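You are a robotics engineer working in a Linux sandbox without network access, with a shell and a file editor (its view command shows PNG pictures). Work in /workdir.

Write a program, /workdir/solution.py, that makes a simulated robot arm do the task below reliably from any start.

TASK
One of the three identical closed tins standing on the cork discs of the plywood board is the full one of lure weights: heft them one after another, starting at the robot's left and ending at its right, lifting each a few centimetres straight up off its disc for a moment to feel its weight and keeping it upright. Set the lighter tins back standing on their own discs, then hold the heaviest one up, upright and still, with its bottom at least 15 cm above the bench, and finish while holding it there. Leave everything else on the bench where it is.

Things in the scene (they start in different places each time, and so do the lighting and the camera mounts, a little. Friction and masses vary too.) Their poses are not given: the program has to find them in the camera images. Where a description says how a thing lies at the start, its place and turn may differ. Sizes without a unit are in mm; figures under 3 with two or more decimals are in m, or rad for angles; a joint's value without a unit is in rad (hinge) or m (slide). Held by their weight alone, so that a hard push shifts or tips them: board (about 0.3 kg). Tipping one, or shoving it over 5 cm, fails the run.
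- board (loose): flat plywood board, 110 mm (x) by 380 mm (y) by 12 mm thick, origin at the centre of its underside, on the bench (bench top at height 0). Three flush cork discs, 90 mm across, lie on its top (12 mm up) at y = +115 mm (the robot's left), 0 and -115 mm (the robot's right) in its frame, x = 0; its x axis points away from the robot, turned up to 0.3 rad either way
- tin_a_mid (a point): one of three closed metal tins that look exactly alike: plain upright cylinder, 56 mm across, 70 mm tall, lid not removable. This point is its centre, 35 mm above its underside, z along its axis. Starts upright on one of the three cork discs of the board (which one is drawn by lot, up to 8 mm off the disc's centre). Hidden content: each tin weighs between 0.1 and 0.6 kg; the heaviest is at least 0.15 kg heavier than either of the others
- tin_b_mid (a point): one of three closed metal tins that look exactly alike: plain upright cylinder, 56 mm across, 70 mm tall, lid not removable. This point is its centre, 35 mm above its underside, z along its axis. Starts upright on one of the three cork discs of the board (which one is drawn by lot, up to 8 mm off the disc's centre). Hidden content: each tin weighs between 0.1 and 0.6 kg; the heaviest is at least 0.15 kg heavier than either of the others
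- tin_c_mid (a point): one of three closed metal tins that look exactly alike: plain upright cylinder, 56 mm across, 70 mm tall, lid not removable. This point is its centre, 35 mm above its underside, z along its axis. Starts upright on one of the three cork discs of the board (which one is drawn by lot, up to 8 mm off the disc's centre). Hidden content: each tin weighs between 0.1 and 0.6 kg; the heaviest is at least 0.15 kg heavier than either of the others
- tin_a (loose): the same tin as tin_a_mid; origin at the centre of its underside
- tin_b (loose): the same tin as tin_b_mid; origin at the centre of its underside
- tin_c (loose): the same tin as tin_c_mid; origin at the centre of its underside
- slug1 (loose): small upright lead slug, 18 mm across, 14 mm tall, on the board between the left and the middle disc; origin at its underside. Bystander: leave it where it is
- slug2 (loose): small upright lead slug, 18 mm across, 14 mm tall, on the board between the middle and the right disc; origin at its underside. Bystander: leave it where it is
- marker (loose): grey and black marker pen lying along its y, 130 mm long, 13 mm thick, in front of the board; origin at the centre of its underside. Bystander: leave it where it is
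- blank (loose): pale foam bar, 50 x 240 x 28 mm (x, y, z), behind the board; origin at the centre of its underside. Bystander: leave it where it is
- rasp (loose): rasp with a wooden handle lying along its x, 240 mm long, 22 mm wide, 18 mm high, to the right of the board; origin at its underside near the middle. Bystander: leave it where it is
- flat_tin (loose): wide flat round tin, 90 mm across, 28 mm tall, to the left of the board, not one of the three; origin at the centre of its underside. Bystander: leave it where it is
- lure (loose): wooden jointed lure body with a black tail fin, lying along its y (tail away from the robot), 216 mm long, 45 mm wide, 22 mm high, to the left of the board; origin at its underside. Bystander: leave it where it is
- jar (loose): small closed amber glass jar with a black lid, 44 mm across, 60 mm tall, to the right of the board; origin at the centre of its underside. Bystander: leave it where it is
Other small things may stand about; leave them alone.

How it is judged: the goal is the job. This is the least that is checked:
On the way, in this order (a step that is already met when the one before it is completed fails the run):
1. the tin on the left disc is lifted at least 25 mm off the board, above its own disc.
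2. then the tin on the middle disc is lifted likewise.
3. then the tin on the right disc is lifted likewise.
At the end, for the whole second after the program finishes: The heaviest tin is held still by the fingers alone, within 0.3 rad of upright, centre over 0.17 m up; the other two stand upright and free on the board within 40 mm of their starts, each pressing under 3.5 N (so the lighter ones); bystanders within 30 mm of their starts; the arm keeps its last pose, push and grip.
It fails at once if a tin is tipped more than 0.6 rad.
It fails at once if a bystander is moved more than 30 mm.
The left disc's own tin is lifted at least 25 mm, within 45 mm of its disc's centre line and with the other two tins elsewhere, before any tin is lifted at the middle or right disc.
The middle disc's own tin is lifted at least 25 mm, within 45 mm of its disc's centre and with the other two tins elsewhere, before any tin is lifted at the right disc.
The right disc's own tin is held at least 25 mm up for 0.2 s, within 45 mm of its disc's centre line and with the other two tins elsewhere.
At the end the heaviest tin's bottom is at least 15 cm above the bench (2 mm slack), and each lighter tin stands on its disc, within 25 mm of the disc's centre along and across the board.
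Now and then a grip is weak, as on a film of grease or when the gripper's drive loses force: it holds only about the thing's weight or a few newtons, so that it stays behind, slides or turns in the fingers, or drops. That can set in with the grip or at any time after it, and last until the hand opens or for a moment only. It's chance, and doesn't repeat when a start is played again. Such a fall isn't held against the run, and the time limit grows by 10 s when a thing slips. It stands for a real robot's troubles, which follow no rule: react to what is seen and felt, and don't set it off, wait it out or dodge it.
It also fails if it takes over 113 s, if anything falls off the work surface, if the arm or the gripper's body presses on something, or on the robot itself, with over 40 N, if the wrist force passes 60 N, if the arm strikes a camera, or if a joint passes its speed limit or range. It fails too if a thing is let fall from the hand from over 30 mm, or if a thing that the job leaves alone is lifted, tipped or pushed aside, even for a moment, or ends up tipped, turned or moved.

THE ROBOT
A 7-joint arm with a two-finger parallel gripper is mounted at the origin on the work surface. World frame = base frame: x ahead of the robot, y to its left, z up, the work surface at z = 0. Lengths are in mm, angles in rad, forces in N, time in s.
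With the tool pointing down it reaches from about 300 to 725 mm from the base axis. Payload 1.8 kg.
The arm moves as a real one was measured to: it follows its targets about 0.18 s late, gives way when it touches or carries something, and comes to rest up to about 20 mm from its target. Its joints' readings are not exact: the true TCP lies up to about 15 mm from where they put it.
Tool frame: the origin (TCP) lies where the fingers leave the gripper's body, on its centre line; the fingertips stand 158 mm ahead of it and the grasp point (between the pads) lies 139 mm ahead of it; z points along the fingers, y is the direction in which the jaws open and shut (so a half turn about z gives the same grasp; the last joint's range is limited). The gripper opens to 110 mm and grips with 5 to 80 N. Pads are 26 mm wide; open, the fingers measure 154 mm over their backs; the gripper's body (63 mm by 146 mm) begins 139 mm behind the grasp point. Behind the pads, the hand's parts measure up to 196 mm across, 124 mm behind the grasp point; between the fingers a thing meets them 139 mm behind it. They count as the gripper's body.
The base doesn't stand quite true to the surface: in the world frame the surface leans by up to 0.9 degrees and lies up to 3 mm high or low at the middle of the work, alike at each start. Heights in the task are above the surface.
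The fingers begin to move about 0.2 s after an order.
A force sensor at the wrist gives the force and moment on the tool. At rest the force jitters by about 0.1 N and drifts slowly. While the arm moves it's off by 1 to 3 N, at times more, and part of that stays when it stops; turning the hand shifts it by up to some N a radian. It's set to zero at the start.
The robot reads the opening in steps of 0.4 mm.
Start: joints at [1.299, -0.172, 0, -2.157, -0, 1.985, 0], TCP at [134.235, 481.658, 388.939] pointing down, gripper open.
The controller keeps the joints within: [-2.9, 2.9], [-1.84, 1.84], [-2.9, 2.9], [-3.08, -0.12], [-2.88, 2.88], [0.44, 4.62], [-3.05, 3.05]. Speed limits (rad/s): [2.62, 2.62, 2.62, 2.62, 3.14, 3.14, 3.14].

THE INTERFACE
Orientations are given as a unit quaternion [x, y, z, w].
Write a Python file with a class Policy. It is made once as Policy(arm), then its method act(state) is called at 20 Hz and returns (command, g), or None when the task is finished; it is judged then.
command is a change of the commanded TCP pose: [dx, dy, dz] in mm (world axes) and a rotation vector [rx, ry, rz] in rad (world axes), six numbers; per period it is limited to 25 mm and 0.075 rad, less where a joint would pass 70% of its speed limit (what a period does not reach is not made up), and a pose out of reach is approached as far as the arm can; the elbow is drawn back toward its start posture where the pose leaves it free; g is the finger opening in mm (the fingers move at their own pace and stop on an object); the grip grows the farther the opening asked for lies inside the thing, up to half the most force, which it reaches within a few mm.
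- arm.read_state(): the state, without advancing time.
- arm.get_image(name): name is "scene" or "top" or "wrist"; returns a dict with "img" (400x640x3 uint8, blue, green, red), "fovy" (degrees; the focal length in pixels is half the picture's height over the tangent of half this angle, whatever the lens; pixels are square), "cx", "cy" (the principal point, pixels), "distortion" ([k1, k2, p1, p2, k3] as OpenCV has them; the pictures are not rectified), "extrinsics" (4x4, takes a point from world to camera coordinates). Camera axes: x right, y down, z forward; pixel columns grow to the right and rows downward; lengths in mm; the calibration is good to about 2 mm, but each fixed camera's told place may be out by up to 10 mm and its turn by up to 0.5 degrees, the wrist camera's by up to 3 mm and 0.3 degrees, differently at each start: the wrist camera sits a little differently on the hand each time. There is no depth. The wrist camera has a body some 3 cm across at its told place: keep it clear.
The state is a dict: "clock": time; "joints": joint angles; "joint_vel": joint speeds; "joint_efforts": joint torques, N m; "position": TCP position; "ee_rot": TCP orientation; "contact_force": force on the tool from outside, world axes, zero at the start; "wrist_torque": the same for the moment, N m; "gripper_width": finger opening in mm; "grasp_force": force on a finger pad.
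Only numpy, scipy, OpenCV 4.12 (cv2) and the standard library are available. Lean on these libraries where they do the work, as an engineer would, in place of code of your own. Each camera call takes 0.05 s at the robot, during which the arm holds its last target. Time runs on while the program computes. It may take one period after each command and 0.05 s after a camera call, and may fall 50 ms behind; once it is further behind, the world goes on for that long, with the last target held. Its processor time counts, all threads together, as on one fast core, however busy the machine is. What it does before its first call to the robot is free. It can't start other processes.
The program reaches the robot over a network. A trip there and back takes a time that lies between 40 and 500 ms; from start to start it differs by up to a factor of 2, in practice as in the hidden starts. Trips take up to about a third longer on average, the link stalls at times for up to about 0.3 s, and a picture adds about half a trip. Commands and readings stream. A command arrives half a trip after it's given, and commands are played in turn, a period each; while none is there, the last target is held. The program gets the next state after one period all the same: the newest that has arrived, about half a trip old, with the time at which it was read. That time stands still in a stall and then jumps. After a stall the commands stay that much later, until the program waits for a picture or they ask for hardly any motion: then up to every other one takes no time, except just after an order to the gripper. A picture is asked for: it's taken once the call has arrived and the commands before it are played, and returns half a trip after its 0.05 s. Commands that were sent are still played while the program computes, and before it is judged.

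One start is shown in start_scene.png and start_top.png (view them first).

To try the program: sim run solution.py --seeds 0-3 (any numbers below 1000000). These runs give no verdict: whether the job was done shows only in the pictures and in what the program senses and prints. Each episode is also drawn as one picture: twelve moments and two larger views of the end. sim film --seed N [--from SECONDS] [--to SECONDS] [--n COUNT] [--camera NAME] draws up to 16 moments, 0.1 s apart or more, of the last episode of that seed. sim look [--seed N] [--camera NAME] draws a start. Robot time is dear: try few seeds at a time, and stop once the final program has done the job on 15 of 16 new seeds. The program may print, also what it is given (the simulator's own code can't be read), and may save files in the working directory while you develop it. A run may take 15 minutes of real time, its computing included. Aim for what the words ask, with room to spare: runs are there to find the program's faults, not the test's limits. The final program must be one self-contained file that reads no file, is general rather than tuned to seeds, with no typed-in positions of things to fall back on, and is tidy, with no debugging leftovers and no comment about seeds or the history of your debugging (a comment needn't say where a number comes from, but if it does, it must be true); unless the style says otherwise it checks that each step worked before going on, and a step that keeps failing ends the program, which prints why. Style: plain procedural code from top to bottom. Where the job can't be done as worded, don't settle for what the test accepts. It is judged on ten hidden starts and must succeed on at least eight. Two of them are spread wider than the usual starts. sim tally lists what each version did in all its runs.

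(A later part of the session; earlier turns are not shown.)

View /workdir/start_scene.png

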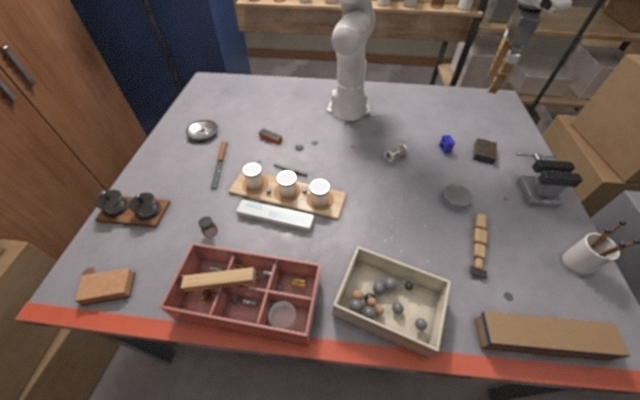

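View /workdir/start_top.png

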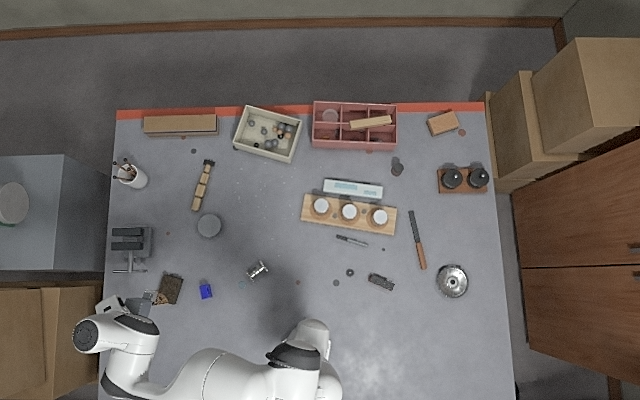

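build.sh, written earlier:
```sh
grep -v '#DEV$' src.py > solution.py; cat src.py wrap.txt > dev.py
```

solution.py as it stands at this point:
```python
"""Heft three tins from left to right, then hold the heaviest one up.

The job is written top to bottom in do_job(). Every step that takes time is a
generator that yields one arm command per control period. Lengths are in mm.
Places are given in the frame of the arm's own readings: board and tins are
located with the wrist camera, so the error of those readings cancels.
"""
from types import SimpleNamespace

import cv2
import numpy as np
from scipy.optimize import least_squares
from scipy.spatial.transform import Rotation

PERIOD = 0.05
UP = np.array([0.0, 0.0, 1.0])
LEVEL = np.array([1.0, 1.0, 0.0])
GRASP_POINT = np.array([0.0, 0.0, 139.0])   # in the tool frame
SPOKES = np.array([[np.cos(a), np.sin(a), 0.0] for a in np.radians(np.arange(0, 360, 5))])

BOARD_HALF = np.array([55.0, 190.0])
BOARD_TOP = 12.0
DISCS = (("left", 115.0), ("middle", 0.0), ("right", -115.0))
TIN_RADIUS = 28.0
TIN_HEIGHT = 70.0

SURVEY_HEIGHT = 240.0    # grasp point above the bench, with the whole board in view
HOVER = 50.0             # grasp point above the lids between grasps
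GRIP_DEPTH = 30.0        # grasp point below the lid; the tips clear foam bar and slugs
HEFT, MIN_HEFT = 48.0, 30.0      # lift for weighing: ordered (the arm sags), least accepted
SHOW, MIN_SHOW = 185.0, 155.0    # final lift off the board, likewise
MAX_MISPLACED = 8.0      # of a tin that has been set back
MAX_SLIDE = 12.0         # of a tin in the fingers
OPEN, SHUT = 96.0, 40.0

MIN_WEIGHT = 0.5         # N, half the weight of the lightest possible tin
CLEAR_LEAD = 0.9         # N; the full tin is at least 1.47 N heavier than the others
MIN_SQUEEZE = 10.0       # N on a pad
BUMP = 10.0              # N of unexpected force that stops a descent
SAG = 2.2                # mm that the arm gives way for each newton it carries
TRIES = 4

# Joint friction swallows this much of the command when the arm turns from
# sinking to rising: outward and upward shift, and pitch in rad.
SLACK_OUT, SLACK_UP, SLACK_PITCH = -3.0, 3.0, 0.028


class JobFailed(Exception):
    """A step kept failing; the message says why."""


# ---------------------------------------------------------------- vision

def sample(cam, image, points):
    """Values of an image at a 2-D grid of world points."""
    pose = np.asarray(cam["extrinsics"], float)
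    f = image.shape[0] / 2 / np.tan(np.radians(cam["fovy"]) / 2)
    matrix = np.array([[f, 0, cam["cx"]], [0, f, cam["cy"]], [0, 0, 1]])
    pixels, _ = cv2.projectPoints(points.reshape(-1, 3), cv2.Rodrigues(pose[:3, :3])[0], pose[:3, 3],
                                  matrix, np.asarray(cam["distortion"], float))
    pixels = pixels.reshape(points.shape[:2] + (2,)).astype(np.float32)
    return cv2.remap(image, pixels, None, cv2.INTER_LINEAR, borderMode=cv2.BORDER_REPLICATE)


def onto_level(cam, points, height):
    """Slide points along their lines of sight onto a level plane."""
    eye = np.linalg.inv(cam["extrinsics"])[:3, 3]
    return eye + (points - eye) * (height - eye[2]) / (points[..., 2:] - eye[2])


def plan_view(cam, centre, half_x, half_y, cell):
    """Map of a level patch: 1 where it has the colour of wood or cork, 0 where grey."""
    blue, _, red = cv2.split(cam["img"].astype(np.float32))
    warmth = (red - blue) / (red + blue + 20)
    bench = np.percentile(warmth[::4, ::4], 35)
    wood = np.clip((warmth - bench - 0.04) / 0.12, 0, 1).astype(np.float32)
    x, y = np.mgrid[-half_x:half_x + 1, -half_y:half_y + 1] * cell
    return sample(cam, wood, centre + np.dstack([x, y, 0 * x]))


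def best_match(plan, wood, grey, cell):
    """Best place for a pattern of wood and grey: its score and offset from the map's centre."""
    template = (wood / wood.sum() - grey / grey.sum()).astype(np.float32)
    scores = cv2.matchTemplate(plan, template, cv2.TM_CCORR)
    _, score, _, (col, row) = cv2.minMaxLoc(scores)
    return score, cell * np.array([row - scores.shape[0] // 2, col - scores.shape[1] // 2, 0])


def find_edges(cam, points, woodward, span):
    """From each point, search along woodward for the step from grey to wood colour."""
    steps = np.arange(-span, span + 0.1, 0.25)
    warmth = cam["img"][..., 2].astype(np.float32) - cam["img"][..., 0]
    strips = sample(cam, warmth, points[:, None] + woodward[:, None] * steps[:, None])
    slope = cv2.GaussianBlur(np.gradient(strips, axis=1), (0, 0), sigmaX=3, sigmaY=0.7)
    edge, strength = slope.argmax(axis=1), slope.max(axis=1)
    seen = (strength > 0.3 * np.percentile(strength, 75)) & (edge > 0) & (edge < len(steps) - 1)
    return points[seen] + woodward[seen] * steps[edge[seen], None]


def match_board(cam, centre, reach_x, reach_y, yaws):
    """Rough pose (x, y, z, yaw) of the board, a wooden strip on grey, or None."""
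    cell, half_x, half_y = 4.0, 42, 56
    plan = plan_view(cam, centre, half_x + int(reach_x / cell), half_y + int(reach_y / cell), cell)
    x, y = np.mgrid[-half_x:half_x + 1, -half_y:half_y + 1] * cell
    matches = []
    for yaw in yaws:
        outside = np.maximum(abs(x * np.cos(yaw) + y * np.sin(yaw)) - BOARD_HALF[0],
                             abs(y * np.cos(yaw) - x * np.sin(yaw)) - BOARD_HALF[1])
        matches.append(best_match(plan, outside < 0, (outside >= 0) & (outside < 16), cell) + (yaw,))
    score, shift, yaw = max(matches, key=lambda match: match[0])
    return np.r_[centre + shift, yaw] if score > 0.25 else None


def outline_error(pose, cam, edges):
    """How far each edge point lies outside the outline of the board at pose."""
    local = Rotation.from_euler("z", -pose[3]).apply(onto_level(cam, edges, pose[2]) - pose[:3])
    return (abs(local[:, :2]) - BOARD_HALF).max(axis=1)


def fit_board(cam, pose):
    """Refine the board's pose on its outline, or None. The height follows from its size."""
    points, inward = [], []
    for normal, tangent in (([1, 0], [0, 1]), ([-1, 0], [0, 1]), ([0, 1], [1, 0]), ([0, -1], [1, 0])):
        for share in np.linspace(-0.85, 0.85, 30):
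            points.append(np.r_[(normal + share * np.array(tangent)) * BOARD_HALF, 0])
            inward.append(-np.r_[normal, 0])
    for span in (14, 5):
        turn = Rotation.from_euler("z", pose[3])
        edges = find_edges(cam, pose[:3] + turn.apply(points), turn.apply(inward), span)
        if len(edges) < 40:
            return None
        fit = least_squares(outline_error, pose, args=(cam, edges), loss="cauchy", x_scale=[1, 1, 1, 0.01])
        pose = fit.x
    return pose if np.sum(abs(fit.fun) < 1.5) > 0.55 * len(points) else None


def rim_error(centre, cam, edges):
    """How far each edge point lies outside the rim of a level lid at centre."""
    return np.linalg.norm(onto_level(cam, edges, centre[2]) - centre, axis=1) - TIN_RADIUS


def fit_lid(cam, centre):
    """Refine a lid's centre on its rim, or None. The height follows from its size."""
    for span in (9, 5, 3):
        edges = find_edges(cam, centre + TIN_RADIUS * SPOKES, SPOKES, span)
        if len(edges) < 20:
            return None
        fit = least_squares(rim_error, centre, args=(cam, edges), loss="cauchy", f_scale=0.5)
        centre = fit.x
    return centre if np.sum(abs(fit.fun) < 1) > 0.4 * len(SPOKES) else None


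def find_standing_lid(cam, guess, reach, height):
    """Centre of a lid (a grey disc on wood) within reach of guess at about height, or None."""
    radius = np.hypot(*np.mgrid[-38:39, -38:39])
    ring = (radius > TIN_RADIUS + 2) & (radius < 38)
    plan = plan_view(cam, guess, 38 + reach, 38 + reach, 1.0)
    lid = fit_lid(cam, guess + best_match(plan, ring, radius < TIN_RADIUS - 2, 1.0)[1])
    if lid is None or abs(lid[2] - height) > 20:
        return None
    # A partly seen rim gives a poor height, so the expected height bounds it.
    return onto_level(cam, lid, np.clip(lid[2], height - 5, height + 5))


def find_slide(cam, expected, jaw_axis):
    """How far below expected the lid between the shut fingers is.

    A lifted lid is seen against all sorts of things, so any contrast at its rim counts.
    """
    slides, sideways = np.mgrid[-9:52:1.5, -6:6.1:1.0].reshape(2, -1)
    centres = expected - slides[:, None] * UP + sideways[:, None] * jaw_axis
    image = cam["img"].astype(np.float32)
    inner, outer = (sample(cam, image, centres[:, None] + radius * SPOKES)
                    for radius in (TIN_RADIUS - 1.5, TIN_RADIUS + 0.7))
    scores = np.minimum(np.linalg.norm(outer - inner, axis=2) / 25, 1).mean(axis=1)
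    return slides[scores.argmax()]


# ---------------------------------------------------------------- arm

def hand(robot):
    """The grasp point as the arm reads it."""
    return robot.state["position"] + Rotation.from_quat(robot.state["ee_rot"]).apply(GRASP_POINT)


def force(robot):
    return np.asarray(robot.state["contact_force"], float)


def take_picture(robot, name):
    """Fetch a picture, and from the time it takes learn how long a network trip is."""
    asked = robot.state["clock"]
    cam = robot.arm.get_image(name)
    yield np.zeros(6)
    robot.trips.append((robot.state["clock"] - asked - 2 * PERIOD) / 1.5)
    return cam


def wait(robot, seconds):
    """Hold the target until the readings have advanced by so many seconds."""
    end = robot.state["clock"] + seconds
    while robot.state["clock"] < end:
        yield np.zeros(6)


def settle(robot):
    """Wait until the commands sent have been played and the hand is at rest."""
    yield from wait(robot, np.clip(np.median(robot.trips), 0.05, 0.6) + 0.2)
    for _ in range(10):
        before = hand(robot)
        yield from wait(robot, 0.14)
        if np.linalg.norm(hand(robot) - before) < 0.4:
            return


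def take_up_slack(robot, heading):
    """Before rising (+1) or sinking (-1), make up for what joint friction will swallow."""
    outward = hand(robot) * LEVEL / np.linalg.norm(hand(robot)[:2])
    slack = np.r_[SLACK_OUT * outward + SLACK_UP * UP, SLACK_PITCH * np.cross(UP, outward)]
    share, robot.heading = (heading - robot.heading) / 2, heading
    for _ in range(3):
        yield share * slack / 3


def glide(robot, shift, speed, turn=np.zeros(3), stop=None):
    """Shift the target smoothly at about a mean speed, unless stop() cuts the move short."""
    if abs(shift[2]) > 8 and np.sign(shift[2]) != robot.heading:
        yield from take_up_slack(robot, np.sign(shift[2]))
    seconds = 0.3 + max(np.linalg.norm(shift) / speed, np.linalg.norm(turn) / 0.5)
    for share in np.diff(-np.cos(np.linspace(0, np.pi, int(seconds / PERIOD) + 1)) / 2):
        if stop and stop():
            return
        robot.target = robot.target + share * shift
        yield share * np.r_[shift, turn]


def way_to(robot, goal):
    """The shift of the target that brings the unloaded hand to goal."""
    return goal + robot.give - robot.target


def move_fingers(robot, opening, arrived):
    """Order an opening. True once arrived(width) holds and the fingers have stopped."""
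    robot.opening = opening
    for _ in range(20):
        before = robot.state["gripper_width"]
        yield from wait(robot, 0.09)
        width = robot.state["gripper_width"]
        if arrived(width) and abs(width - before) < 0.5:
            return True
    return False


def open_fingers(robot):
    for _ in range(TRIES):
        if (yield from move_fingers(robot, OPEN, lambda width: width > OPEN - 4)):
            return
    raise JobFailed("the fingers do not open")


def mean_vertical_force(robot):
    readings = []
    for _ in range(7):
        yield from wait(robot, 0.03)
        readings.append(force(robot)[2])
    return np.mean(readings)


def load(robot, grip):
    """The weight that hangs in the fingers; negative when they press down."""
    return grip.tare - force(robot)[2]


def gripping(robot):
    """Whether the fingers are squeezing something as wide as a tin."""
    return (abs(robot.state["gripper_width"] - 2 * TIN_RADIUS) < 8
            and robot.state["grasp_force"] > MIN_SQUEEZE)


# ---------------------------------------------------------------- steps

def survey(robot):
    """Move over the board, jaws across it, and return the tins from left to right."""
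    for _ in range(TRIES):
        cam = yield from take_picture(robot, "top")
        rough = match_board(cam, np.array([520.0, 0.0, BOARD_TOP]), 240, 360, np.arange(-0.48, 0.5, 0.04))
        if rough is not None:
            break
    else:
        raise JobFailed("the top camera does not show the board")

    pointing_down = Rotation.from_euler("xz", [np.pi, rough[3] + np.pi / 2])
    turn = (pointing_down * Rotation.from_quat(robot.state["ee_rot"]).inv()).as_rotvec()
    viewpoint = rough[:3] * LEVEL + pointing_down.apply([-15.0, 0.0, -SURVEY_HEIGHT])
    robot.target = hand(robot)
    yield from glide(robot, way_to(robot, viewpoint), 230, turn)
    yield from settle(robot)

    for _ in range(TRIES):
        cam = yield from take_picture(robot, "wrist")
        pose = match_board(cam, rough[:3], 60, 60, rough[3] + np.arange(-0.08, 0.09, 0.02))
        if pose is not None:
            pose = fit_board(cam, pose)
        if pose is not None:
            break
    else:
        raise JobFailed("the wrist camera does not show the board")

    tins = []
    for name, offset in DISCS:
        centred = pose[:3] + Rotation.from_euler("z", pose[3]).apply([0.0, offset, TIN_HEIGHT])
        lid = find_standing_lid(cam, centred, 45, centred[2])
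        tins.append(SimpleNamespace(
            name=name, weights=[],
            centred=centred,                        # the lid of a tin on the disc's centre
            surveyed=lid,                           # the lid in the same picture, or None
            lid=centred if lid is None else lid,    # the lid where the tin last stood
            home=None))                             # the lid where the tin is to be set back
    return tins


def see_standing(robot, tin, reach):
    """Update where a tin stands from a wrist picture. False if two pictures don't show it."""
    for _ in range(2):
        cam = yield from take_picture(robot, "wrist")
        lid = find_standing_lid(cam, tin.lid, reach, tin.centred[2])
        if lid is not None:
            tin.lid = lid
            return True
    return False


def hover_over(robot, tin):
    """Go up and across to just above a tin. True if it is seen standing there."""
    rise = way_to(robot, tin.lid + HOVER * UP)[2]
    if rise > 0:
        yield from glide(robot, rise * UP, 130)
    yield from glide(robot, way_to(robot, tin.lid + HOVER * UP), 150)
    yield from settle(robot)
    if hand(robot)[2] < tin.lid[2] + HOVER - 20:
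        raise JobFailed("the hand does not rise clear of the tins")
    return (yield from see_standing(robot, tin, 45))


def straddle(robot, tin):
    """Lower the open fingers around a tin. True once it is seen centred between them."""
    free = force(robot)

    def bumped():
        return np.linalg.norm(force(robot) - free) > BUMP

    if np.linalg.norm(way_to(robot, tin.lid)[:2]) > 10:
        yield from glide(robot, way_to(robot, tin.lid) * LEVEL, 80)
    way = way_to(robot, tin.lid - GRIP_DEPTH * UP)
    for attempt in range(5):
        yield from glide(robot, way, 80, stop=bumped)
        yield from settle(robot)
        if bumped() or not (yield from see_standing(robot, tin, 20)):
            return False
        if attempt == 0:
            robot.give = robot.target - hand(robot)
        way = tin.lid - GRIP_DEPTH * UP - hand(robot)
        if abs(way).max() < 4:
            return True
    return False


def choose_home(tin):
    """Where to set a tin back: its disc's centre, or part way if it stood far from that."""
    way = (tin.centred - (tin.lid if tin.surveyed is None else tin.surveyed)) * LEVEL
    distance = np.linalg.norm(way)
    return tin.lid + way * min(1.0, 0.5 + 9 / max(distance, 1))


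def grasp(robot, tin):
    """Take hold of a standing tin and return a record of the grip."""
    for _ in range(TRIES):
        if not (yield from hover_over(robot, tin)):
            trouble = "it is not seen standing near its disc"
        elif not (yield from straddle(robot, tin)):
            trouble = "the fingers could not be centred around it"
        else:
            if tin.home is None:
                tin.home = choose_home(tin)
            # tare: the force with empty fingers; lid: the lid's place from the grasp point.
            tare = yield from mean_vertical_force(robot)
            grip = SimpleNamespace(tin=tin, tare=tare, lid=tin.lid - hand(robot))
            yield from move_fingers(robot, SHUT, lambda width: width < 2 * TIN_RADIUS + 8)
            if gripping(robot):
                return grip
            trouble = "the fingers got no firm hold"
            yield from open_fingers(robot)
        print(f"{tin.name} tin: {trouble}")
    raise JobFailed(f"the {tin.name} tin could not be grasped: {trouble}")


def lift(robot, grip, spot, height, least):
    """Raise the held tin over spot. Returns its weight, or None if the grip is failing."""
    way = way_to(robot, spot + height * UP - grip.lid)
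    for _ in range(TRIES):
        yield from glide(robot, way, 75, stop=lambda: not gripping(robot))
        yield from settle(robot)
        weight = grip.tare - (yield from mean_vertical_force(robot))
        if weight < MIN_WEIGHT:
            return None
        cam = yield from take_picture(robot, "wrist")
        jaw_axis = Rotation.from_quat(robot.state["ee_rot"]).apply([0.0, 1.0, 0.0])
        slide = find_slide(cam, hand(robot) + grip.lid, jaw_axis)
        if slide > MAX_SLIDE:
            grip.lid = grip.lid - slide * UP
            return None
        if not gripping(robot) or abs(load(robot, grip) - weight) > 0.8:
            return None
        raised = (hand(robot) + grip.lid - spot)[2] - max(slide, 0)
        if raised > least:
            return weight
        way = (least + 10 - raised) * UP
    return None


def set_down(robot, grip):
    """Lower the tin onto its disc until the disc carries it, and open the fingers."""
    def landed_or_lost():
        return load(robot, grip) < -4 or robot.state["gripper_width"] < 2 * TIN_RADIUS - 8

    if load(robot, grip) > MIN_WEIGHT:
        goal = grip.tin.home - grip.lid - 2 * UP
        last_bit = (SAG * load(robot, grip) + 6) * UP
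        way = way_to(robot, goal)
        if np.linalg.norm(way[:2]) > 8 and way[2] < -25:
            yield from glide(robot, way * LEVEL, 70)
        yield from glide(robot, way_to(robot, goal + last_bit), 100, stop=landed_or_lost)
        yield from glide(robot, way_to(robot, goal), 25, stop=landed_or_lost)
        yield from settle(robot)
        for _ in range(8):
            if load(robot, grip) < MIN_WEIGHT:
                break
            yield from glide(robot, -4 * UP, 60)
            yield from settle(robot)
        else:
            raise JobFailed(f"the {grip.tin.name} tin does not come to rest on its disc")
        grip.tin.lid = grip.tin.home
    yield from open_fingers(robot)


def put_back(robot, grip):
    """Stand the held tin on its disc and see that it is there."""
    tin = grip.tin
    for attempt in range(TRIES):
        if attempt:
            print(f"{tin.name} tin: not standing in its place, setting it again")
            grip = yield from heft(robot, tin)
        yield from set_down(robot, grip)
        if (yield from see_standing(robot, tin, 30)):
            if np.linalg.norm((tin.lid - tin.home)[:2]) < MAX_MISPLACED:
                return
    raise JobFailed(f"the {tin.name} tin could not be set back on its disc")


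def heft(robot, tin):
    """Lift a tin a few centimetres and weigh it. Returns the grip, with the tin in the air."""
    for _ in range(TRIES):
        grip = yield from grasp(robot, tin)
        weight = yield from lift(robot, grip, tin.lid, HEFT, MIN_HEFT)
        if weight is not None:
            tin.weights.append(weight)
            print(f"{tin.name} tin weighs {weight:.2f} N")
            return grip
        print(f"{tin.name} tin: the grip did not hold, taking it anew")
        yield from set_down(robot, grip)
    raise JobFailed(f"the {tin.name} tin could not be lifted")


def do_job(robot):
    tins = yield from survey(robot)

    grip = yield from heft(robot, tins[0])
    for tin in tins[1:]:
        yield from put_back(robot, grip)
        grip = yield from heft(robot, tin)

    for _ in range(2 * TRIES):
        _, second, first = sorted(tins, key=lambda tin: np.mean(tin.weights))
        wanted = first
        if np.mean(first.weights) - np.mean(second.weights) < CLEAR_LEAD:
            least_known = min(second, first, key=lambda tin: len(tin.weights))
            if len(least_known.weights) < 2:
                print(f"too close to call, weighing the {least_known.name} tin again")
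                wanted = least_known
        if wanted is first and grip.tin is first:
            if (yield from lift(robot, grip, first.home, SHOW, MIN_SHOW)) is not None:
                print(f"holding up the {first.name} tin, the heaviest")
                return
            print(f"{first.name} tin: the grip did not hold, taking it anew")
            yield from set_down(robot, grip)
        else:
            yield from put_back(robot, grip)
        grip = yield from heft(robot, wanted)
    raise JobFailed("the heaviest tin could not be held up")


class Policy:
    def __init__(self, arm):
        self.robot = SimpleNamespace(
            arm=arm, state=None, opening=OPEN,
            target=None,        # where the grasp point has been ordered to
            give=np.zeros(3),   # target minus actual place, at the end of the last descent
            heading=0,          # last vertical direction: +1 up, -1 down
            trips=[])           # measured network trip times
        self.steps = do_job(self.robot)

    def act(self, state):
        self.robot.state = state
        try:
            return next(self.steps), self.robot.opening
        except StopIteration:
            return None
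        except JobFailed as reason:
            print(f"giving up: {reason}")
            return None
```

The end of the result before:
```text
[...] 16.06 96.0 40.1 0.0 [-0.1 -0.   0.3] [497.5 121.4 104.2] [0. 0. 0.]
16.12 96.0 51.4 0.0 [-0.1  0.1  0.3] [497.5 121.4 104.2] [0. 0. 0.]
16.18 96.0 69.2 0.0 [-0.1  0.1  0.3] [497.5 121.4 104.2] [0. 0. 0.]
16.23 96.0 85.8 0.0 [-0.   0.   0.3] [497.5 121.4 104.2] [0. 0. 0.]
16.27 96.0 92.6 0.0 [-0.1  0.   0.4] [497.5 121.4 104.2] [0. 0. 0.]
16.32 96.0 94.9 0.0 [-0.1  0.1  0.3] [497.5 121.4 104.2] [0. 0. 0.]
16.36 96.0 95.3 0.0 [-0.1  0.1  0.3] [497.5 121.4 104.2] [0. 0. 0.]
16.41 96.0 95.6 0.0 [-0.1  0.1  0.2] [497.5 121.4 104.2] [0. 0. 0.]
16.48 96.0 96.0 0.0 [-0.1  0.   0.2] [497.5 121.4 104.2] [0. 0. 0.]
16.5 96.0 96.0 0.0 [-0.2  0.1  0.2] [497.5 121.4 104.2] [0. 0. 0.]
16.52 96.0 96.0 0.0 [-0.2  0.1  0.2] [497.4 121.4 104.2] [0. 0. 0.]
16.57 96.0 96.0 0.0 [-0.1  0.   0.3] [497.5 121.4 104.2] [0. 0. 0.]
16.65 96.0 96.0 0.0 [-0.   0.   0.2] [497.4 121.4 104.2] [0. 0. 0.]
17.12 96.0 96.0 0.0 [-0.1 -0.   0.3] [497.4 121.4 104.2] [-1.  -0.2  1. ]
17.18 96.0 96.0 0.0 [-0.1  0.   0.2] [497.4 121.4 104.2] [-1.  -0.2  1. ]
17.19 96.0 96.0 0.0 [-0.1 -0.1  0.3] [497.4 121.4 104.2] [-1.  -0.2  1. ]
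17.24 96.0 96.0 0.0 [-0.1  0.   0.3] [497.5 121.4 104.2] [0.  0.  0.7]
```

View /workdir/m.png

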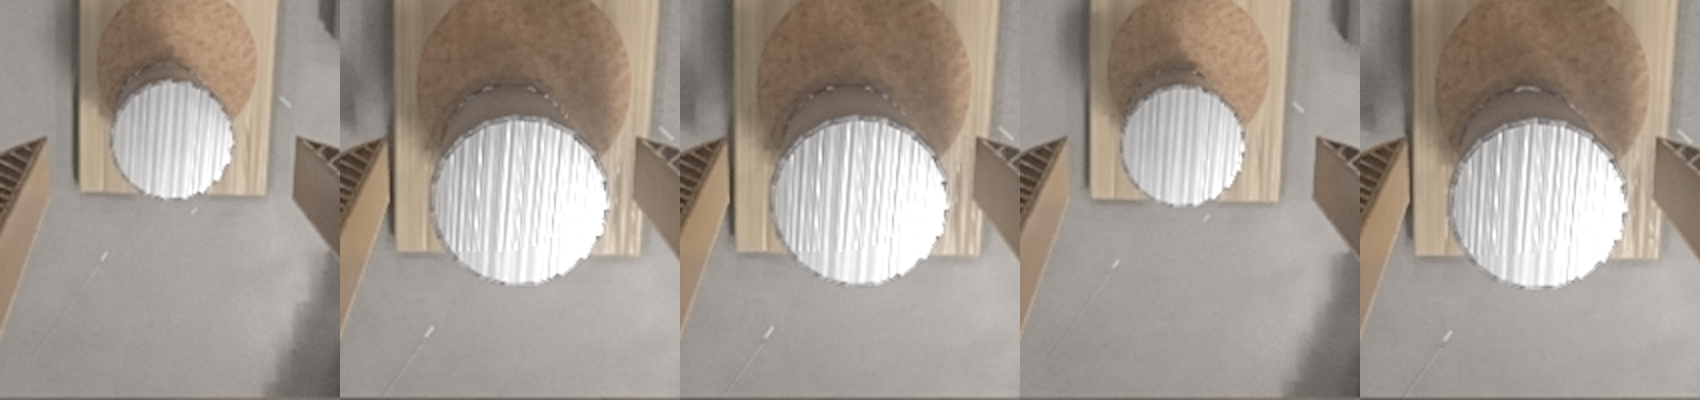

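```bash
cd /workdir; python3 - <<'E'
s=open('src.py').read()
def rep(a,b):
    global s
    assert s.count(a)==1,a
    s=s.replace(a,b)
def between(a,b,new):
    global s
    i=s.index(a); j=s.index(b,i); s=s[:i]+new+s[j:]
between("def fit_lid","    # A partly seen rim",'''def fit_lid(cam, centre):
    """Refine a lid's centre on its rim; the height follows from its size.

    Returns the share of the rim that fits, and the centre.
    """
    for span in (9, 5, 3):
        edges = find_edges(cam, centre + TIN_RADIUS * SPOKES, SPOKES, span)
        if len(edges) < 20:
            return 0.0, centre
        fit = least_squares(rim_error, centre, args=(cam, edges), loss="cauchy", f_scale=0.5, max_nfev=15)
        centre = fit.x
    return np.sum(abs(fit.fun) < 1) / len(SPOKES), centre


def find_standing_lid(cam, guess, reach, height):
    """Centre of a lid (a grey disc on wood) within reach of guess at about height, or None."""
    radius = np.hypot(*np.mgrid[-38:39, -38:39])
    ring = (radius > TIN_RADIUS + 2) & (radius < 38)
    plan = plan_view(cam, guess, 38 + reach, 38 + reach, 1.0)
    match = guess + best_match(plan, ring, radius < TIN_RADIUS - 2, 1.0)[1]
    # The match is pulled aside where the lid is seen against the bench: try around it too.
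    best, lid = 0.4, None
    for start in (match, guess, *(match + 11 * SPOKES[::12])):
        share, centre = fit_lid(cam, start)
        if share > best and abs(centre[2] - height) < 15:
            best, lid = share, centre
        if best > 0.75:
            break
    print("  lid", lid, round(best, 2)) #DEV
    if lid is None:
        return None
''')
open('src.py','w').write(s)
E
sh build.sh; cat > stress.py <<'E'
import pickle,glob,time
from solution import *
np.set_printoptions(precision=1,suppress=True)
rng=np.random.default_rng(0); n=bad=0; T=[]
for f in sorted(glob.glob('d/r_*'))[2:]:
    L,I=pickle.load(open(f,'rb'))
    r=match_board(I[0],np.array([520.,0,12]),240,360,np.arange(-.48,.5,.04))
    p=fit_board(I[1],match_board(I[1],r[:3],60,60,r[3]+np.arange(-.08,.09,.02))); z=p[2]+70
    for k,im in enumerate(I[2:]):
        if im['st']['gripper_width']<70: continue
        h=hand(SimpleNamespace(state=im['st'])); g=np.r_[h[:2],z]
        hover=h[2]>z
        ref=find_standing_lid(im,g,45 if hover else 20,z)
        if ref is None: print('none',f,k); continue
        for j in range(4):
            d=np.r_[rng.uniform(-1,1,2)*(30 if hover else 10),0]
            t=time.process_time(); l=find_standing_lid(im,ref*LEVEL+z*UP+d,45 if hover else 20,z); T.append(time.process_time()-t); n+=1
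            if l is None or np.linalg.norm((l-ref)[:2])>2: bad+=1; print(f,k,hover,d,None if l is None else l-ref)
print(n,bad,np.mean(T),max(T))
E
python3 stress.py
```

```text
428 0 0.017731275299065388 0.08639147000000058
```

```bash
cd /workdir; python3 - <<'E'
import pickle,glob
from solution import *
np.set_printoptions(precision=2,suppress=True,linewidth=200)
R={25:[],40:[],60:[]}
for f in sorted(glob.glob('d/r_*'))[1:]:
    L,I=pickle.load(open(f,'rb'))
    w=[(round(l['clock'],1),round(l['grasp_force'])) for l in L[:-1] if l['out'][1]==40 and l['gripper_width']<56 and l['grasp_force']<36]
    if w: print(f,len(w),w[:3],w[-3:])
    for a,b in zip(I,I[1:]):
        if b['st']['gripper_width']<70:
            if a['st']['gripper_width']>70:
                h=hand(SimpleNamespace(state=a['st'])); lid=find_standing_lid(a,h+30*UP,20,h[2]+30)-h
            e=hand(SimpleNamespace(state=b['st']))+lid; jaw=Rotation.from_quat(b['st']['ee_rot']).apply([0,1,0])
            slides, sideways = np.mgrid[-9:52:1.5, -6:6.1:1.0].reshape(2, -1)
            c=e-slides[:,None]*UP+sideways[:,None]*jaw
            i,o=(sample(b,b['img'].astype(np.float32),c[:,None]+r*SPOKES) for r in (26.5,28.7))
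            for cap in R:
                s=np.minimum(np.linalg.norm(o-i,axis=2)/cap,1).mean(1)
                R[cap].append((slides[s.argmax()],s.max()-s[slides>12].max()))
for cap in R:
    r=np.array(R[cap]); print(cap,len(r),r[:,0].min(),r[:,0].max(),np.sort(r[:,1])[:6])
E
```

```text
d/r_1799219755.pk 35 [(31.4, 25), (31.5, 22), (31.5, 21)] [(72.8, 31), (72.9, 31), (72.9, 31)]
d/r_1799220046.pk 1 [(12.1, 13)] [(12.1, 13)]
d/r_1799220165.pk 1 [(38.5, 12)] [(38.5, 12)]
d/r_1799220277.pk 1 [(38.1, 17)] [(38.1, 17)]
d/r_1799220280.pk 1 [(37.0, 13)] [(37.0, 13)]
d/r_1799220335.pk 2 [(40.9, 11), (53.8, 13)] [(40.9, 11), (53.8, 13)]
d/r_1799220359.pk 21 [(14.6, 27), (14.7, 23), (14.8, 23)] [(15.6, 0), (52.8, 14), (52.8, 14)]
25 52 -4.5 7.5 [0.09 0.13 0.13 0.16 0.17 0.17]
40 52 -4.5 6.0 [0.17 0.21 0.22 0.22 0.24 0.26]
60 52 -3.0 6.0 [0.24 0.29 0.29 0.3  0.3  0.3 ]
```

```bash
cd /workdir; python3 - <<'E'
s=open('src.py').read()
def rep(a,b):
    global s
    assert s.count(a)==1,a
    s=s.replace(a,b)
def between(a,b,new):
    global s
    i=s.index(a); j=s.index(b,i); s=s[:i]+new+s[j:]
rep("axis=2) / 25, 1)","axis=2) / 60, 1)")
rep("MIN_WEIGHT = 0.5         # N, half the weight of the lightest possible tin\n","")
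rep("MIN_SQUEEZE = 10.0       # N on a pad","MIN_SQUEEZE = 28.0       # N on a pad; a sound grip gives 40")
rep("SHOW, MIN_SHOW = 185.0, 155.0","SHOW, MIN_SHOW = 180.0, 152.0")
between("def gripping(","\n\n# ---------------------------------------------------------------- steps",'''def empty(robot):
    """Whether the fingers have closed past the width of a tin."""
    return robot.state["gripper_width"] < 2 * TIN_RADIUS - 8


def gripping(robot):
    """Whether the fingers are firmly squeezing something as wide as a tin."""
    return (abs(robot.state["gripper_width"] - 2 * TIN_RADIUS) < 8
            and robot.state["grasp_force"] > MIN_SQUEEZE)
''')
between("def lift(","def put_back",'''def lift(robot, grip, spot, height, least):
    """Raise the held tin over spot. Returns its weight, or None if the grip is failing."""
    way = way_to(robot, spot + height * UP - grip.lid)
    for _ in range(TRIES):
        if not (yield from glide(robot, way, 75, stop=lambda: not gripping(robot))):
            print("  stopped", round(robot.state["clock"], 1), robot.state["gripper_width"], robot.state["grasp_force"]) #DEV
            return None
        yield from settle(robot)
        weight = grip.tare - (yield from mean_vertical_force(robot))
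        cam = yield from take_picture(robot, "wrist")
        jaw_axis = Rotation.from_quat(robot.state["ee_rot"]).apply([0.0, 1.0, 0.0])
        slide = find_slide(cam, hand(robot) + grip.lid, jaw_axis)
        print("  lifted", round(robot.state["clock"], 1), round(weight, 2), hand(robot) + grip.lid - grip.tin.lid, round(robot.state["grasp_force"], 1)) #DEV
        if slide > MAX_SLIDE:
            grip.lid = grip.lid - slide * UP
            return None
        if not gripping(robot) or abs(load(robot, grip) - weight) > 0.8:
            return None
        raised = (hand(robot) + grip.lid - spot)[2] - max(slide, 0)
        if raised > least:
            return weight
        way = (least + 10 - raised) * UP
    return None


def set_down(robot, grip):
    """Lower the tin until the board carries it, and open the fingers."""
    def landed_or_lost():
        return load(robot, grip) < -4 or empty(robot)

    goal = grip.tin.home - grip.lid - 2 * UP
    way = way_to(robot, goal)
    if way[2] > -25:
        goal = goal - way * LEVEL    # too low to carry it sideways
    elif np.linalg.norm(way[:2]) > 8:
        yield from glide(robot, way * LEVEL, 70, stop=lambda: empty(robot))

    last_bit = (SAG * max(load(robot, grip), 0) + 6) * UP
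    for _ in range(12):
        if way_to(robot, goal + last_bit)[2] < -1:
            yield from glide(robot, way_to(robot, goal + last_bit), 100, stop=landed_or_lost)
        arrived = yield from glide(robot, way_to(robot, goal), 25, stop=landed_or_lost)
        yield from settle(robot)
        print("  down", round(robot.state["clock"], 1), hand(robot) + grip.lid - grip.tin.home, force(robot), robot.state["gripper_width"]) #DEV
        if empty(robot):
            print(f"{grip.tin.name} tin: it slipped out of the fingers")
            break
        # The force alone can't tell a light tin in the air from one that stands.
        if load(robot, grip) < (0.3 if arrived else -2):
            break
        if arrived:
            goal = goal - 4 * UP
    else:
        raise JobFailed(f"the {grip.tin.name} tin does not come to rest on the board")
    grip.tin.lid = np.r_[(hand(robot) + grip.lid)[:2], grip.tin.home[2]]
    yield from open_fingers(robot)


''')
rep('''mean speed, unless stop() cuts the move short."""''','''mean speed. False if stop() cut the move short."""''')
rep('''        if stop and stop():
            return
        robot.target = robot.target + share * shift
        yield share * np.r_[shift, turn]
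''','''        if stop and stop():
            return False
        robot.target = robot.target + share * shift
        yield share * np.r_[shift, turn]
    return True
''')
open('src.py','w').write(s)
E
sh build.sh; cat > inj.txt <<'E'

_Q=Policy
class Policy(_Q):
    """fault injection: loosen the fingers at chosen moments"""
    n=0; was=False; z0=None; active=False; done=set(); k=0
    def act(s,st):
        r=super().act(st)
        if r is None: return r
        shut=r[1]<50
        if shut and not s.was: s.n+=1; s.z0=hand(s.robot)[2]; s.k=0
        s.was=shut
        if not shut: s.active=False
        dz=hand(s.robot)[2]-(s.z0 or 0)
        if shut and s.n not in s.done:
            if (s.n==1 and r[0][2]>2) or (s.n==3 and dz>30) or (s.n>=6 and dz>45 and 'f' not in s.done and max(len(t) for t in [[1]])and s.robot.target[2]-s.z0>70):
                s.done.add(s.n); s.active=True; print('INJECT',s.n,st['clock'])
                if s.n>=6: s.done.add('f')
        if s.active:
            s.k+=1
            if s.n==1 and s.k<14: return r[0],57.
            if s.n>1 and s.k<5: return r[0],57.
        return r
E
cat dev.py inj.txt > inj.py; sim run inj.py --seeds 16-17 > o.txt; grep -vE '^ +(hover|board|straddle)' o.txt | awk '!/^ +lid/ || $NF<0.75'
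```

```text
seed 16: ran (98.22 s)
  peaks (forces smoothed over 0.04 s; joint_speed as a share of its limit): {'wrist_N': 6.7, 'joint_speed': 0.25}
  printed:
    fit [530.2  33.1  16.6  -0.1] 1.0
      off centre [0.7 2.3 0. ]
      shut 11.8 53.676 39.8 [ 0.  -0.1  1.8] 0.04
    INJECT 1 12.0167
      stopped 12.6 55.188 5.3208584300034545
    left tin: the grip did not hold, taking it anew
      down 14.2 [0.5 1.3 6.4] [0.9 0.1 0.3] 55.188
      down 15.5 [0.7 1.7 0.4] [ 0.6 -0.1  0.3] 55.188
      shut 22.6 52.92 39.9 [-0.4 -0.1  1.2] 0.24
      slide 0.0 0.0 0.91 0.55
      lifted 25.1 1.49 [-1.2  0.  43.3] 39.9
    left tin weighs 1.49 N
      down 27.2 [ 0.2 -2.5 -0.2] [-0.1 -0.   1.6] 52.92
      put 28.6 [-0.1 -2.4 -0.2] [-1.8  3.8  0. ] [ 0.7 -0.   0.2]
      off centre [ 6.1 -7.8 -0. ]
      shut 36.0 52.92 39.9 [-0.6 -0.   2.5] 0.03
    INJECT 3 37.35
      slide 36.0 0.0 0.82 0.58
      lifted 38.7 4.43 [-3.9  1.  39.6] 40.0
    middle tin: the grip did not hold, taking it anew
      down 39.6 [-10.    8.7   3.6] [ 0.1  0.1 -5.4] 47.628
    middle tin: it slipped out of the fingers
      shut 46.4 52.92 39.9 [-1.2  0.2  3. ] 0.02
      slide 0.0 1.0 0.9 0.59
      lifted 48.9 4.92 [-3.9  0.1 37. ] 39.9
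    middle tin weighs 4.92 N
      down 51.7 [-2.4  0.1  0.6] [-1.3  0.   1.3] 52.92
      put 53.0 [-2.3  0.1  0.4] [-4.1  4.2  0.2] [0.4 0.2 0.1]
      off centre [12.8 -9.9 -0. ]
      shut 60.6 52.92 39.9 [-0.2  0.   1.5] -0.14
      slide 0.0 0.0 0.86 0.58
      lifted 63.1 2.16 [-1.8  1.5 41.9] 39.9
    right tin weighs 2.16 N
      down 65.8 [-0.8  0.6  0.3] [-0.5  0.2  0.3] 52.92
      put 67.1 [-0.1  0.4 -0.1] [-2.5  2.5  2.5] [ 0.3  0.1 -0.2]
      shut 74.2 52.92 39.9 [-0.9 -0.   2.9] -0.22
      stopped 74.3 53.676 20.507174783415394
    middle tin: the grip did not hold, taking it anew
      down 75.3 [-1.9 -0.2  0.5] [-0.1  0.1  0.3] 54.054
      shut 82.5 52.92 39.9 [-1.   0.1  2.6] 0.03
      slide 0.0 1.0 0.92 0.57
      lifted 84.9 5.35 [-3.8 -0.3 36.9] 39.9
    middle tin weighs 5.35 N
    INJECT 7 85.8583
      stopped 86.4 55.566 2.211051844060421
    middle tin: the grip did not hold, taking it anew
      down 87.3 [  2.4  -0.1 156.1] [ 0.   0.2 -0.4] 40.068
    middle tin: it slipped out of the fingers
      lid None 0.4
      lid None 0.4
    middle tin: it is not seen standing near its disc
      lid None 0.4
      lid None 0.4
    middle tin: it is not seen standing near its disc
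      lid None 0.4
      lid None 0.4
    middle tin: it is not seen standing near its disc
      lid None 0.4
      lid None 0.4
    middle tin: it is not seen standing near its disc
    giving up: the middle tin could not be grasped: it is not seen standing near its disc
    /workdir/d/r_1799220576.pk
seed 17: ran (90.7 s, 0.16 s of it while the program computed)
  peaks (forces smoothed over 0.04 s; joint_speed as a share of its limit): {'wrist_N': 18.8, 'joint_speed': 0.25}
  printed:
    fit [588.9 -11.7  19.4  -0.1] 0.8333333333333334
      lid [ 565.2 -149.4   97. ] 0.44
      off centre [ 2.5 -3.5  0. ]
      shut 11.9 53.676 39.8 [-0.9 -0.5  2.1] 0.34
    INJECT 1 12.2333
      stopped 12.8 56.322 0.556115722283721
    left tin: the grip did not hold, taking it anew
      down 14.2 [-0.3  5.7 39.3] [-5.3  0.6 18.1] 52.164
      shut 21.3 53.676 39.8 [-1.1 -0.2  2.1] 0.11
      slide 0.0 0.0 0.85 0.51
      lifted 23.8 1.81 [-1.4  0.3 42. ] 39.8
    left tin weighs 1.81 N
      down 26.0 [-0.6 -0.2  0.5] [-1.   0.1  1. ] 53.676
      put 27.4 [-0.6 -0.3  0. ] [-1.9  5.8 -0.9] [-0.1 -0.   0.4]
      off centre [-0.9  2.1  0. ]
      shut 36.3 53.676 39.8 [-1.2 -0.   1.9] 0.31
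    INJECT 3 37.6333
      slide 37.5 2.0 0.75 0.5
      lifted 38.8 3.02 [-2.9  1.2 40.3] 40.0
    middle tin: the grip did not hold, taking it anew
      down 40.5 [-1.6 -1.1  2.2] [-2.   0.5  3.3] 51.78600000000001
      shut 47.5 53.676 39.8 [-1.1  0.2  2.7] 0.29
      slide 0.0 0.0 0.86 0.47
      lifted 50.1 4.47 [-3.2  0.6 36.6] 39.8
    middle tin weighs 4.47 N
      down 52.4 [-2.2 -0.4  0.1] [-1.6  0.2  1.2] 53.676
      put 53.7 [-1.9 -0.4 -0.3] [-3.7  3.9 -0.9] [-0.2  0.2  0.4]
      lid [ 563.7 -150.1   89. ] 0.65
      off centre [13.3 24.9 -0. ]
      shut 61.5 53.676 39.8 [-0.7  0.3  2. ] 0.49
      slide -3.0 0.0 0.83 0.52
      lifted 64.1 1.67 [-0.6  1.8 43.2] 39.8
    right tin weighs 1.67 N
      down 66.8 [-0.6 -0.2 -0. ] [-0.7  0.6  1.9] 53.676
      put 68.2 [-0.3 -0.5 -0.1] [-4.2 -4.  -0.5] [-0.1  0.3  0.5]
      shut 75.3 53.676 39.8 [-1.1  0.3  2.7] 0.57
      slide 1.5 0.0 0.88 0.48
      lifted 77.8 4.91 [-3.  -1.1 37.3] 39.8
    middle tin weighs 4.91 N
    INJECT 6 78.75
      stopped 79.2 55.566 3.345736339688301
    middle tin: the grip did not hold, taking it anew
      down 80.2 [  2.4  -1.9 148.2] [-0.2  0.2  0.3] 40.068
    middle tin: it slipped out of the fingers
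      lid None 0.4
      lid None 0.4
    middle tin: it is not seen standing near its disc
      lid None 0.4
      lid None 0.4
    middle tin: it is not seen standing near its disc
      lid None 0.4
      lid None 0.4
    middle tin: it is not seen standing near its disc
      lid None 0.4
      lid None 0.4
    middle tin: it is not seen standing near its disc
    giving up: the middle tin could not be grasped: it is not seen standing near its disc
    /workdir/d/r_1799220539.pk
seed 16 drawn, picture: /workdir/pics/film_19_16.png
seed 17 drawn, picture: /workdir/pics/film_19_17.png
2 run
```

```bash
cd /workdir; sim film --seed 16 --from 85.6 --to 87.4 --n 12 --camera wrist; python3 - <<'E'
import pickle,glob
from solution import *
np.set_printoptions(precision=1,suppress=True)
o=[]
for f in ('d/r_1799220576.pk','d/r_1799220539.pk'):
    L,I=pickle.load(open(f,'rb')); o.append(I[-1]['img'])
cv2.imwrite('m.png',np.hstack(o))
L,I=pickle.load(open('d/r_1799220576.pk','rb'))
for l in L:
  if 38.5<l['clock']<40.6 or 73.8<l['clock']<74.8: print(round(l['clock'],2),l['out'][1],round(l['gripper_width'],1),round(l['grasp_force'],1),l['contact_force'],hand(SimpleNamespace(state=l)),l['out'][0][:3])
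E
```

View /workdir/m.png

```text
picture: /workdir/pics/part_0_16.png
38.73 40.0 47.6 40.0 [ 0.1  0.  -5.4] [519.4  42.7  96.4] [ 1.   0.1 -1. ]
38.77 40.0 47.6 40.0 [ 0.2  0.  -5.3] [519.4  42.7  96.4] [ 1.   0.1 -1. ]
38.89 40.0 47.6 40.0 [ 0.1  0.1 -5.3] [519.4  42.7  96.4] [ 1.   0.1 -1. ]
38.93 40.0 47.6 40.0 [ 0.2 -0.1 -5.4] [519.4  42.7  96.4] [0. 0. 0.]
38.98 40.0 47.6 40.0 [ 0.  -0.  -5.3] [519.4  42.7  96.4] [0. 0. 0.]
39.03 40.0 47.6 40.0 [ 0.2  0.  -5.4] [519.4  42.7  96.4] [0. 0. 0.]
39.08 40.0 47.6 40.0 [ 0.1 -0.  -5.3] [519.4  42.7  96.4] [0. 0. 0.]
39.13 40.0 47.6 40.0 [ 0.2 -0.1 -5.4] [519.4  42.7  96.4] [0. 0. 0.]
39.19 40.0 47.6 40.0 [ 0.2 -0.  -5.4] [519.4  42.7  96.4] [0. 0. 0.]
39.24 40.0 47.6 40.0 [ 0.1  0.  -5.5] [519.4  42.7  96.4] [0. 0. 0.]
39.27 40.0 47.6 40.0 [ 0.1  0.  -5.4] [519.4  42.7  96.4] [0. 0. 0.]
39.31 40.0 47.6 40.0 [ 0.   0.1 -5.4] [519.4  42.6  96.4] [0. 0. 0.]
39.37 40.0 47.6 40.0 [ 0.1  0.1 -5.4] [519.4  42.6  96.4] [0. 0. 0.]
39.42 40.0 47.6 40.0 [ 0.2  0.1 -5.3] [519.4  42.6  96.4] [0. 0. 0.]
39.48 40.0 47.6 40.0 [ 0.3  0.  -5.3] [519.4  42.5  96.4] [0. 0. 0.]
39.53 40.0 47.6 40.0 [ 0.1  0.  -5.4] [519.4  42.5  96.4] [0. 0. 0.]
39.58 96.0 47.6 40.0 [ 0.1  0.1 -5.4] [519.4  42.5  96.4] [0. 0. 0.]
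39.62 96.0 47.6 40.0 [ 0.1  0.1 -5.5] [519.4  42.6  96.4] [0. 0. 0.]
39.67 96.0 47.6 40.0 [ 0.2  0.1 -5.4] [519.4  42.6  96.4] [0. 0. 0.]
39.74 96.0 47.6 40.0 [ 0.2  0.1 -5.3] [519.4  42.6  96.4] [0. 0. 0.]
39.79 96.0 47.6 40.0 [ 0.2  0.1 -5.4] [519.4  42.6  96.4] [0. 0. 0.]
39.83 96.0 47.6 40.0 [ 0.2 -0.  -5.3] [519.4  42.6  96.4] [0. 0. 0.]
39.88 96.0 47.6 40.0 [ 0.1  0.1 -5.3] [519.4  42.6  96.4] [0. 0. 0.]
39.9 96.0 47.6 40.0 [ 0.2  0.1 -5.4] [519.4  42.6  96.4] [0. 0. 0.]
39.9 96.0 47.6 40.0 [ 0.2  0.1 -5.4] [519.4  42.6  96.4] [0. 0. 0.]
39.9 96.0 47.6 40.0 [ 0.2  0.1 -5.4] [519.4  42.6  96.4] [0. 0. 0.]
40.09 96.0 56.7 0.1 [-0.7 -0.2 -1.1] [519.4  42.6  96.4] [0. 0. 0.]
40.14 96.0 73.7 0.0 [ 0.5 -0.  -0.3] [520.2  42.6  96.8] [0. 0. 0.]
40.19 96.0 88.1 0.0 [ 0.4  0.1 -0.4] [521.   42.7  97.4] [0. 0. 0.]
40.24 96.0 93.4 0.0 [ 0.2  0.2 -0.1] [521.4  42.8  97.9] [0. 0. 0.]
40.27 96.0 94.5 0.0 [-0.2  0.3 -0.1] [521.6  42.8  98.2] [0. 0. 0.]
40.33 96.0 95.6 0.0 [ 0.3  0.  -0. ] [521.7  42.9  98.6] [0. 0. 0.]
40.36 96.0 95.6 0.0 [0.3 0.1 0.3] [521.8  42.9  98.8] [0. 0. 0.]
40.41 96.0 96.0 0.0 [ 0.2 -0.1  0.1] [521.9  42.9  99. ] [0. 0. 0.]
40.47 96.0 96.0 0.0 [ 0.3 -0.1  0.1] [522.   42.9  99.1] [-1.  -0.1  1. ]
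40.53 96.0 96.0 0.0 [ 0.2 -0.  -0.2] [522.   42.9  99.1] [-1.  -0.1  1. ]
40.58 96.0 96.0 0.0 [ 0.2 -0.  -0. ] [522.   42.9  99.1] [-1.  -0.1  1. ]
73.83 40.0 96.0 0.0 [ 0.3  0.1 -0.1] [526.7  35.1  57.3] [0. 0. 0.]
73.88 40.0 96.0 0.0 [ 0.3  0.  -0.1] [526.7  35.1  57.3] [0. 0. 0.]
73.9 40.0 96.0 0.0 [ 0.3  0.  -0. ] [526.7  35.1  57.3] [0. 0. 0.]
73.94 40.0 94.5 0.0 [ 0.3  0.  -0.1] [526.7  35.1  57.3] [0. 0. 0.]
74.03 40.0 69.9 0.0 [ 0.4  0.1 -0.1] [526.7  35.   57.3] [0. 0. 0.]
74.08 40.0 52.9 41.4 [-2.2  0.1  3.8] [526.7  35.   57.3] [0. 0. 0.]
74.12 40.0 52.9 39.9 [-0.8 -0.2  2.9] [526.7  35.   57.3] [0. 0. 0.]
74.18 40.0 52.9 39.9 [-0.9 -0.   2.9] [526.7  35.   57.3] [-1.  -0.1  1. ]
74.23 40.0 52.9 39.9 [-0.9  0.   3. ] [526.7  35.   57.3] [-1.  -0.1  1. ]
74.28 40.0 53.7 24.7 [-0.1  0.3 -0.4] [527.1  35.   57.4] [-1.  -0.1  1. ]
74.32 40.0 53.7 20.5 [-0.1  0.1 -0.4] [527.1  35.   57.4] [ 0.   0.  -0.1]
74.38 40.0 54.1 19.3 [-0.2  0.  -0.4] [527.1  35.   57.4] [ 0.   0.  -0.3]
74.44 40.0 54.1 19.3 [-0.3  0.1 -0.3] [527.1  35.   57.4] [ 0.   0.  -0.5]
74.49 40.0 54.1 19.3 [-0.1 -0.  -0.2] [527.1  35.   57.4] [ 0.   0.  -0.5]
74.54 40.0 54.1 19.3 [-0.1  0.1 -0.3] [527.1  35.   57.4] [ 0.   0.  -0.5]
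74.59 40.0 54.1 19.3 [-0.  -0.1 -0.2] [527.1  35.   57.4] [ 0.   0.  -0.3]
74.64 40.0 54.1 19.3 [-0.1 -0.1 -0.2] [527.1  35.   57.4] [ 0.   0.  -0.1]
74.69 40.0 54.1 19.3 [-0.1 -0.1 -0.2] [527.1  35.   57.4] [0. 0. 0.]
74.73 40.0 54.1 19.3 [-0.1 -0.1 -0.2] [527.1  35.   57.4] [0. 0. 0.]
74.78 40.0 54.1 19.3 [-0.1 -0.1 -0.1] [527.1  35.   57.4] [0. 0. 0.]
```

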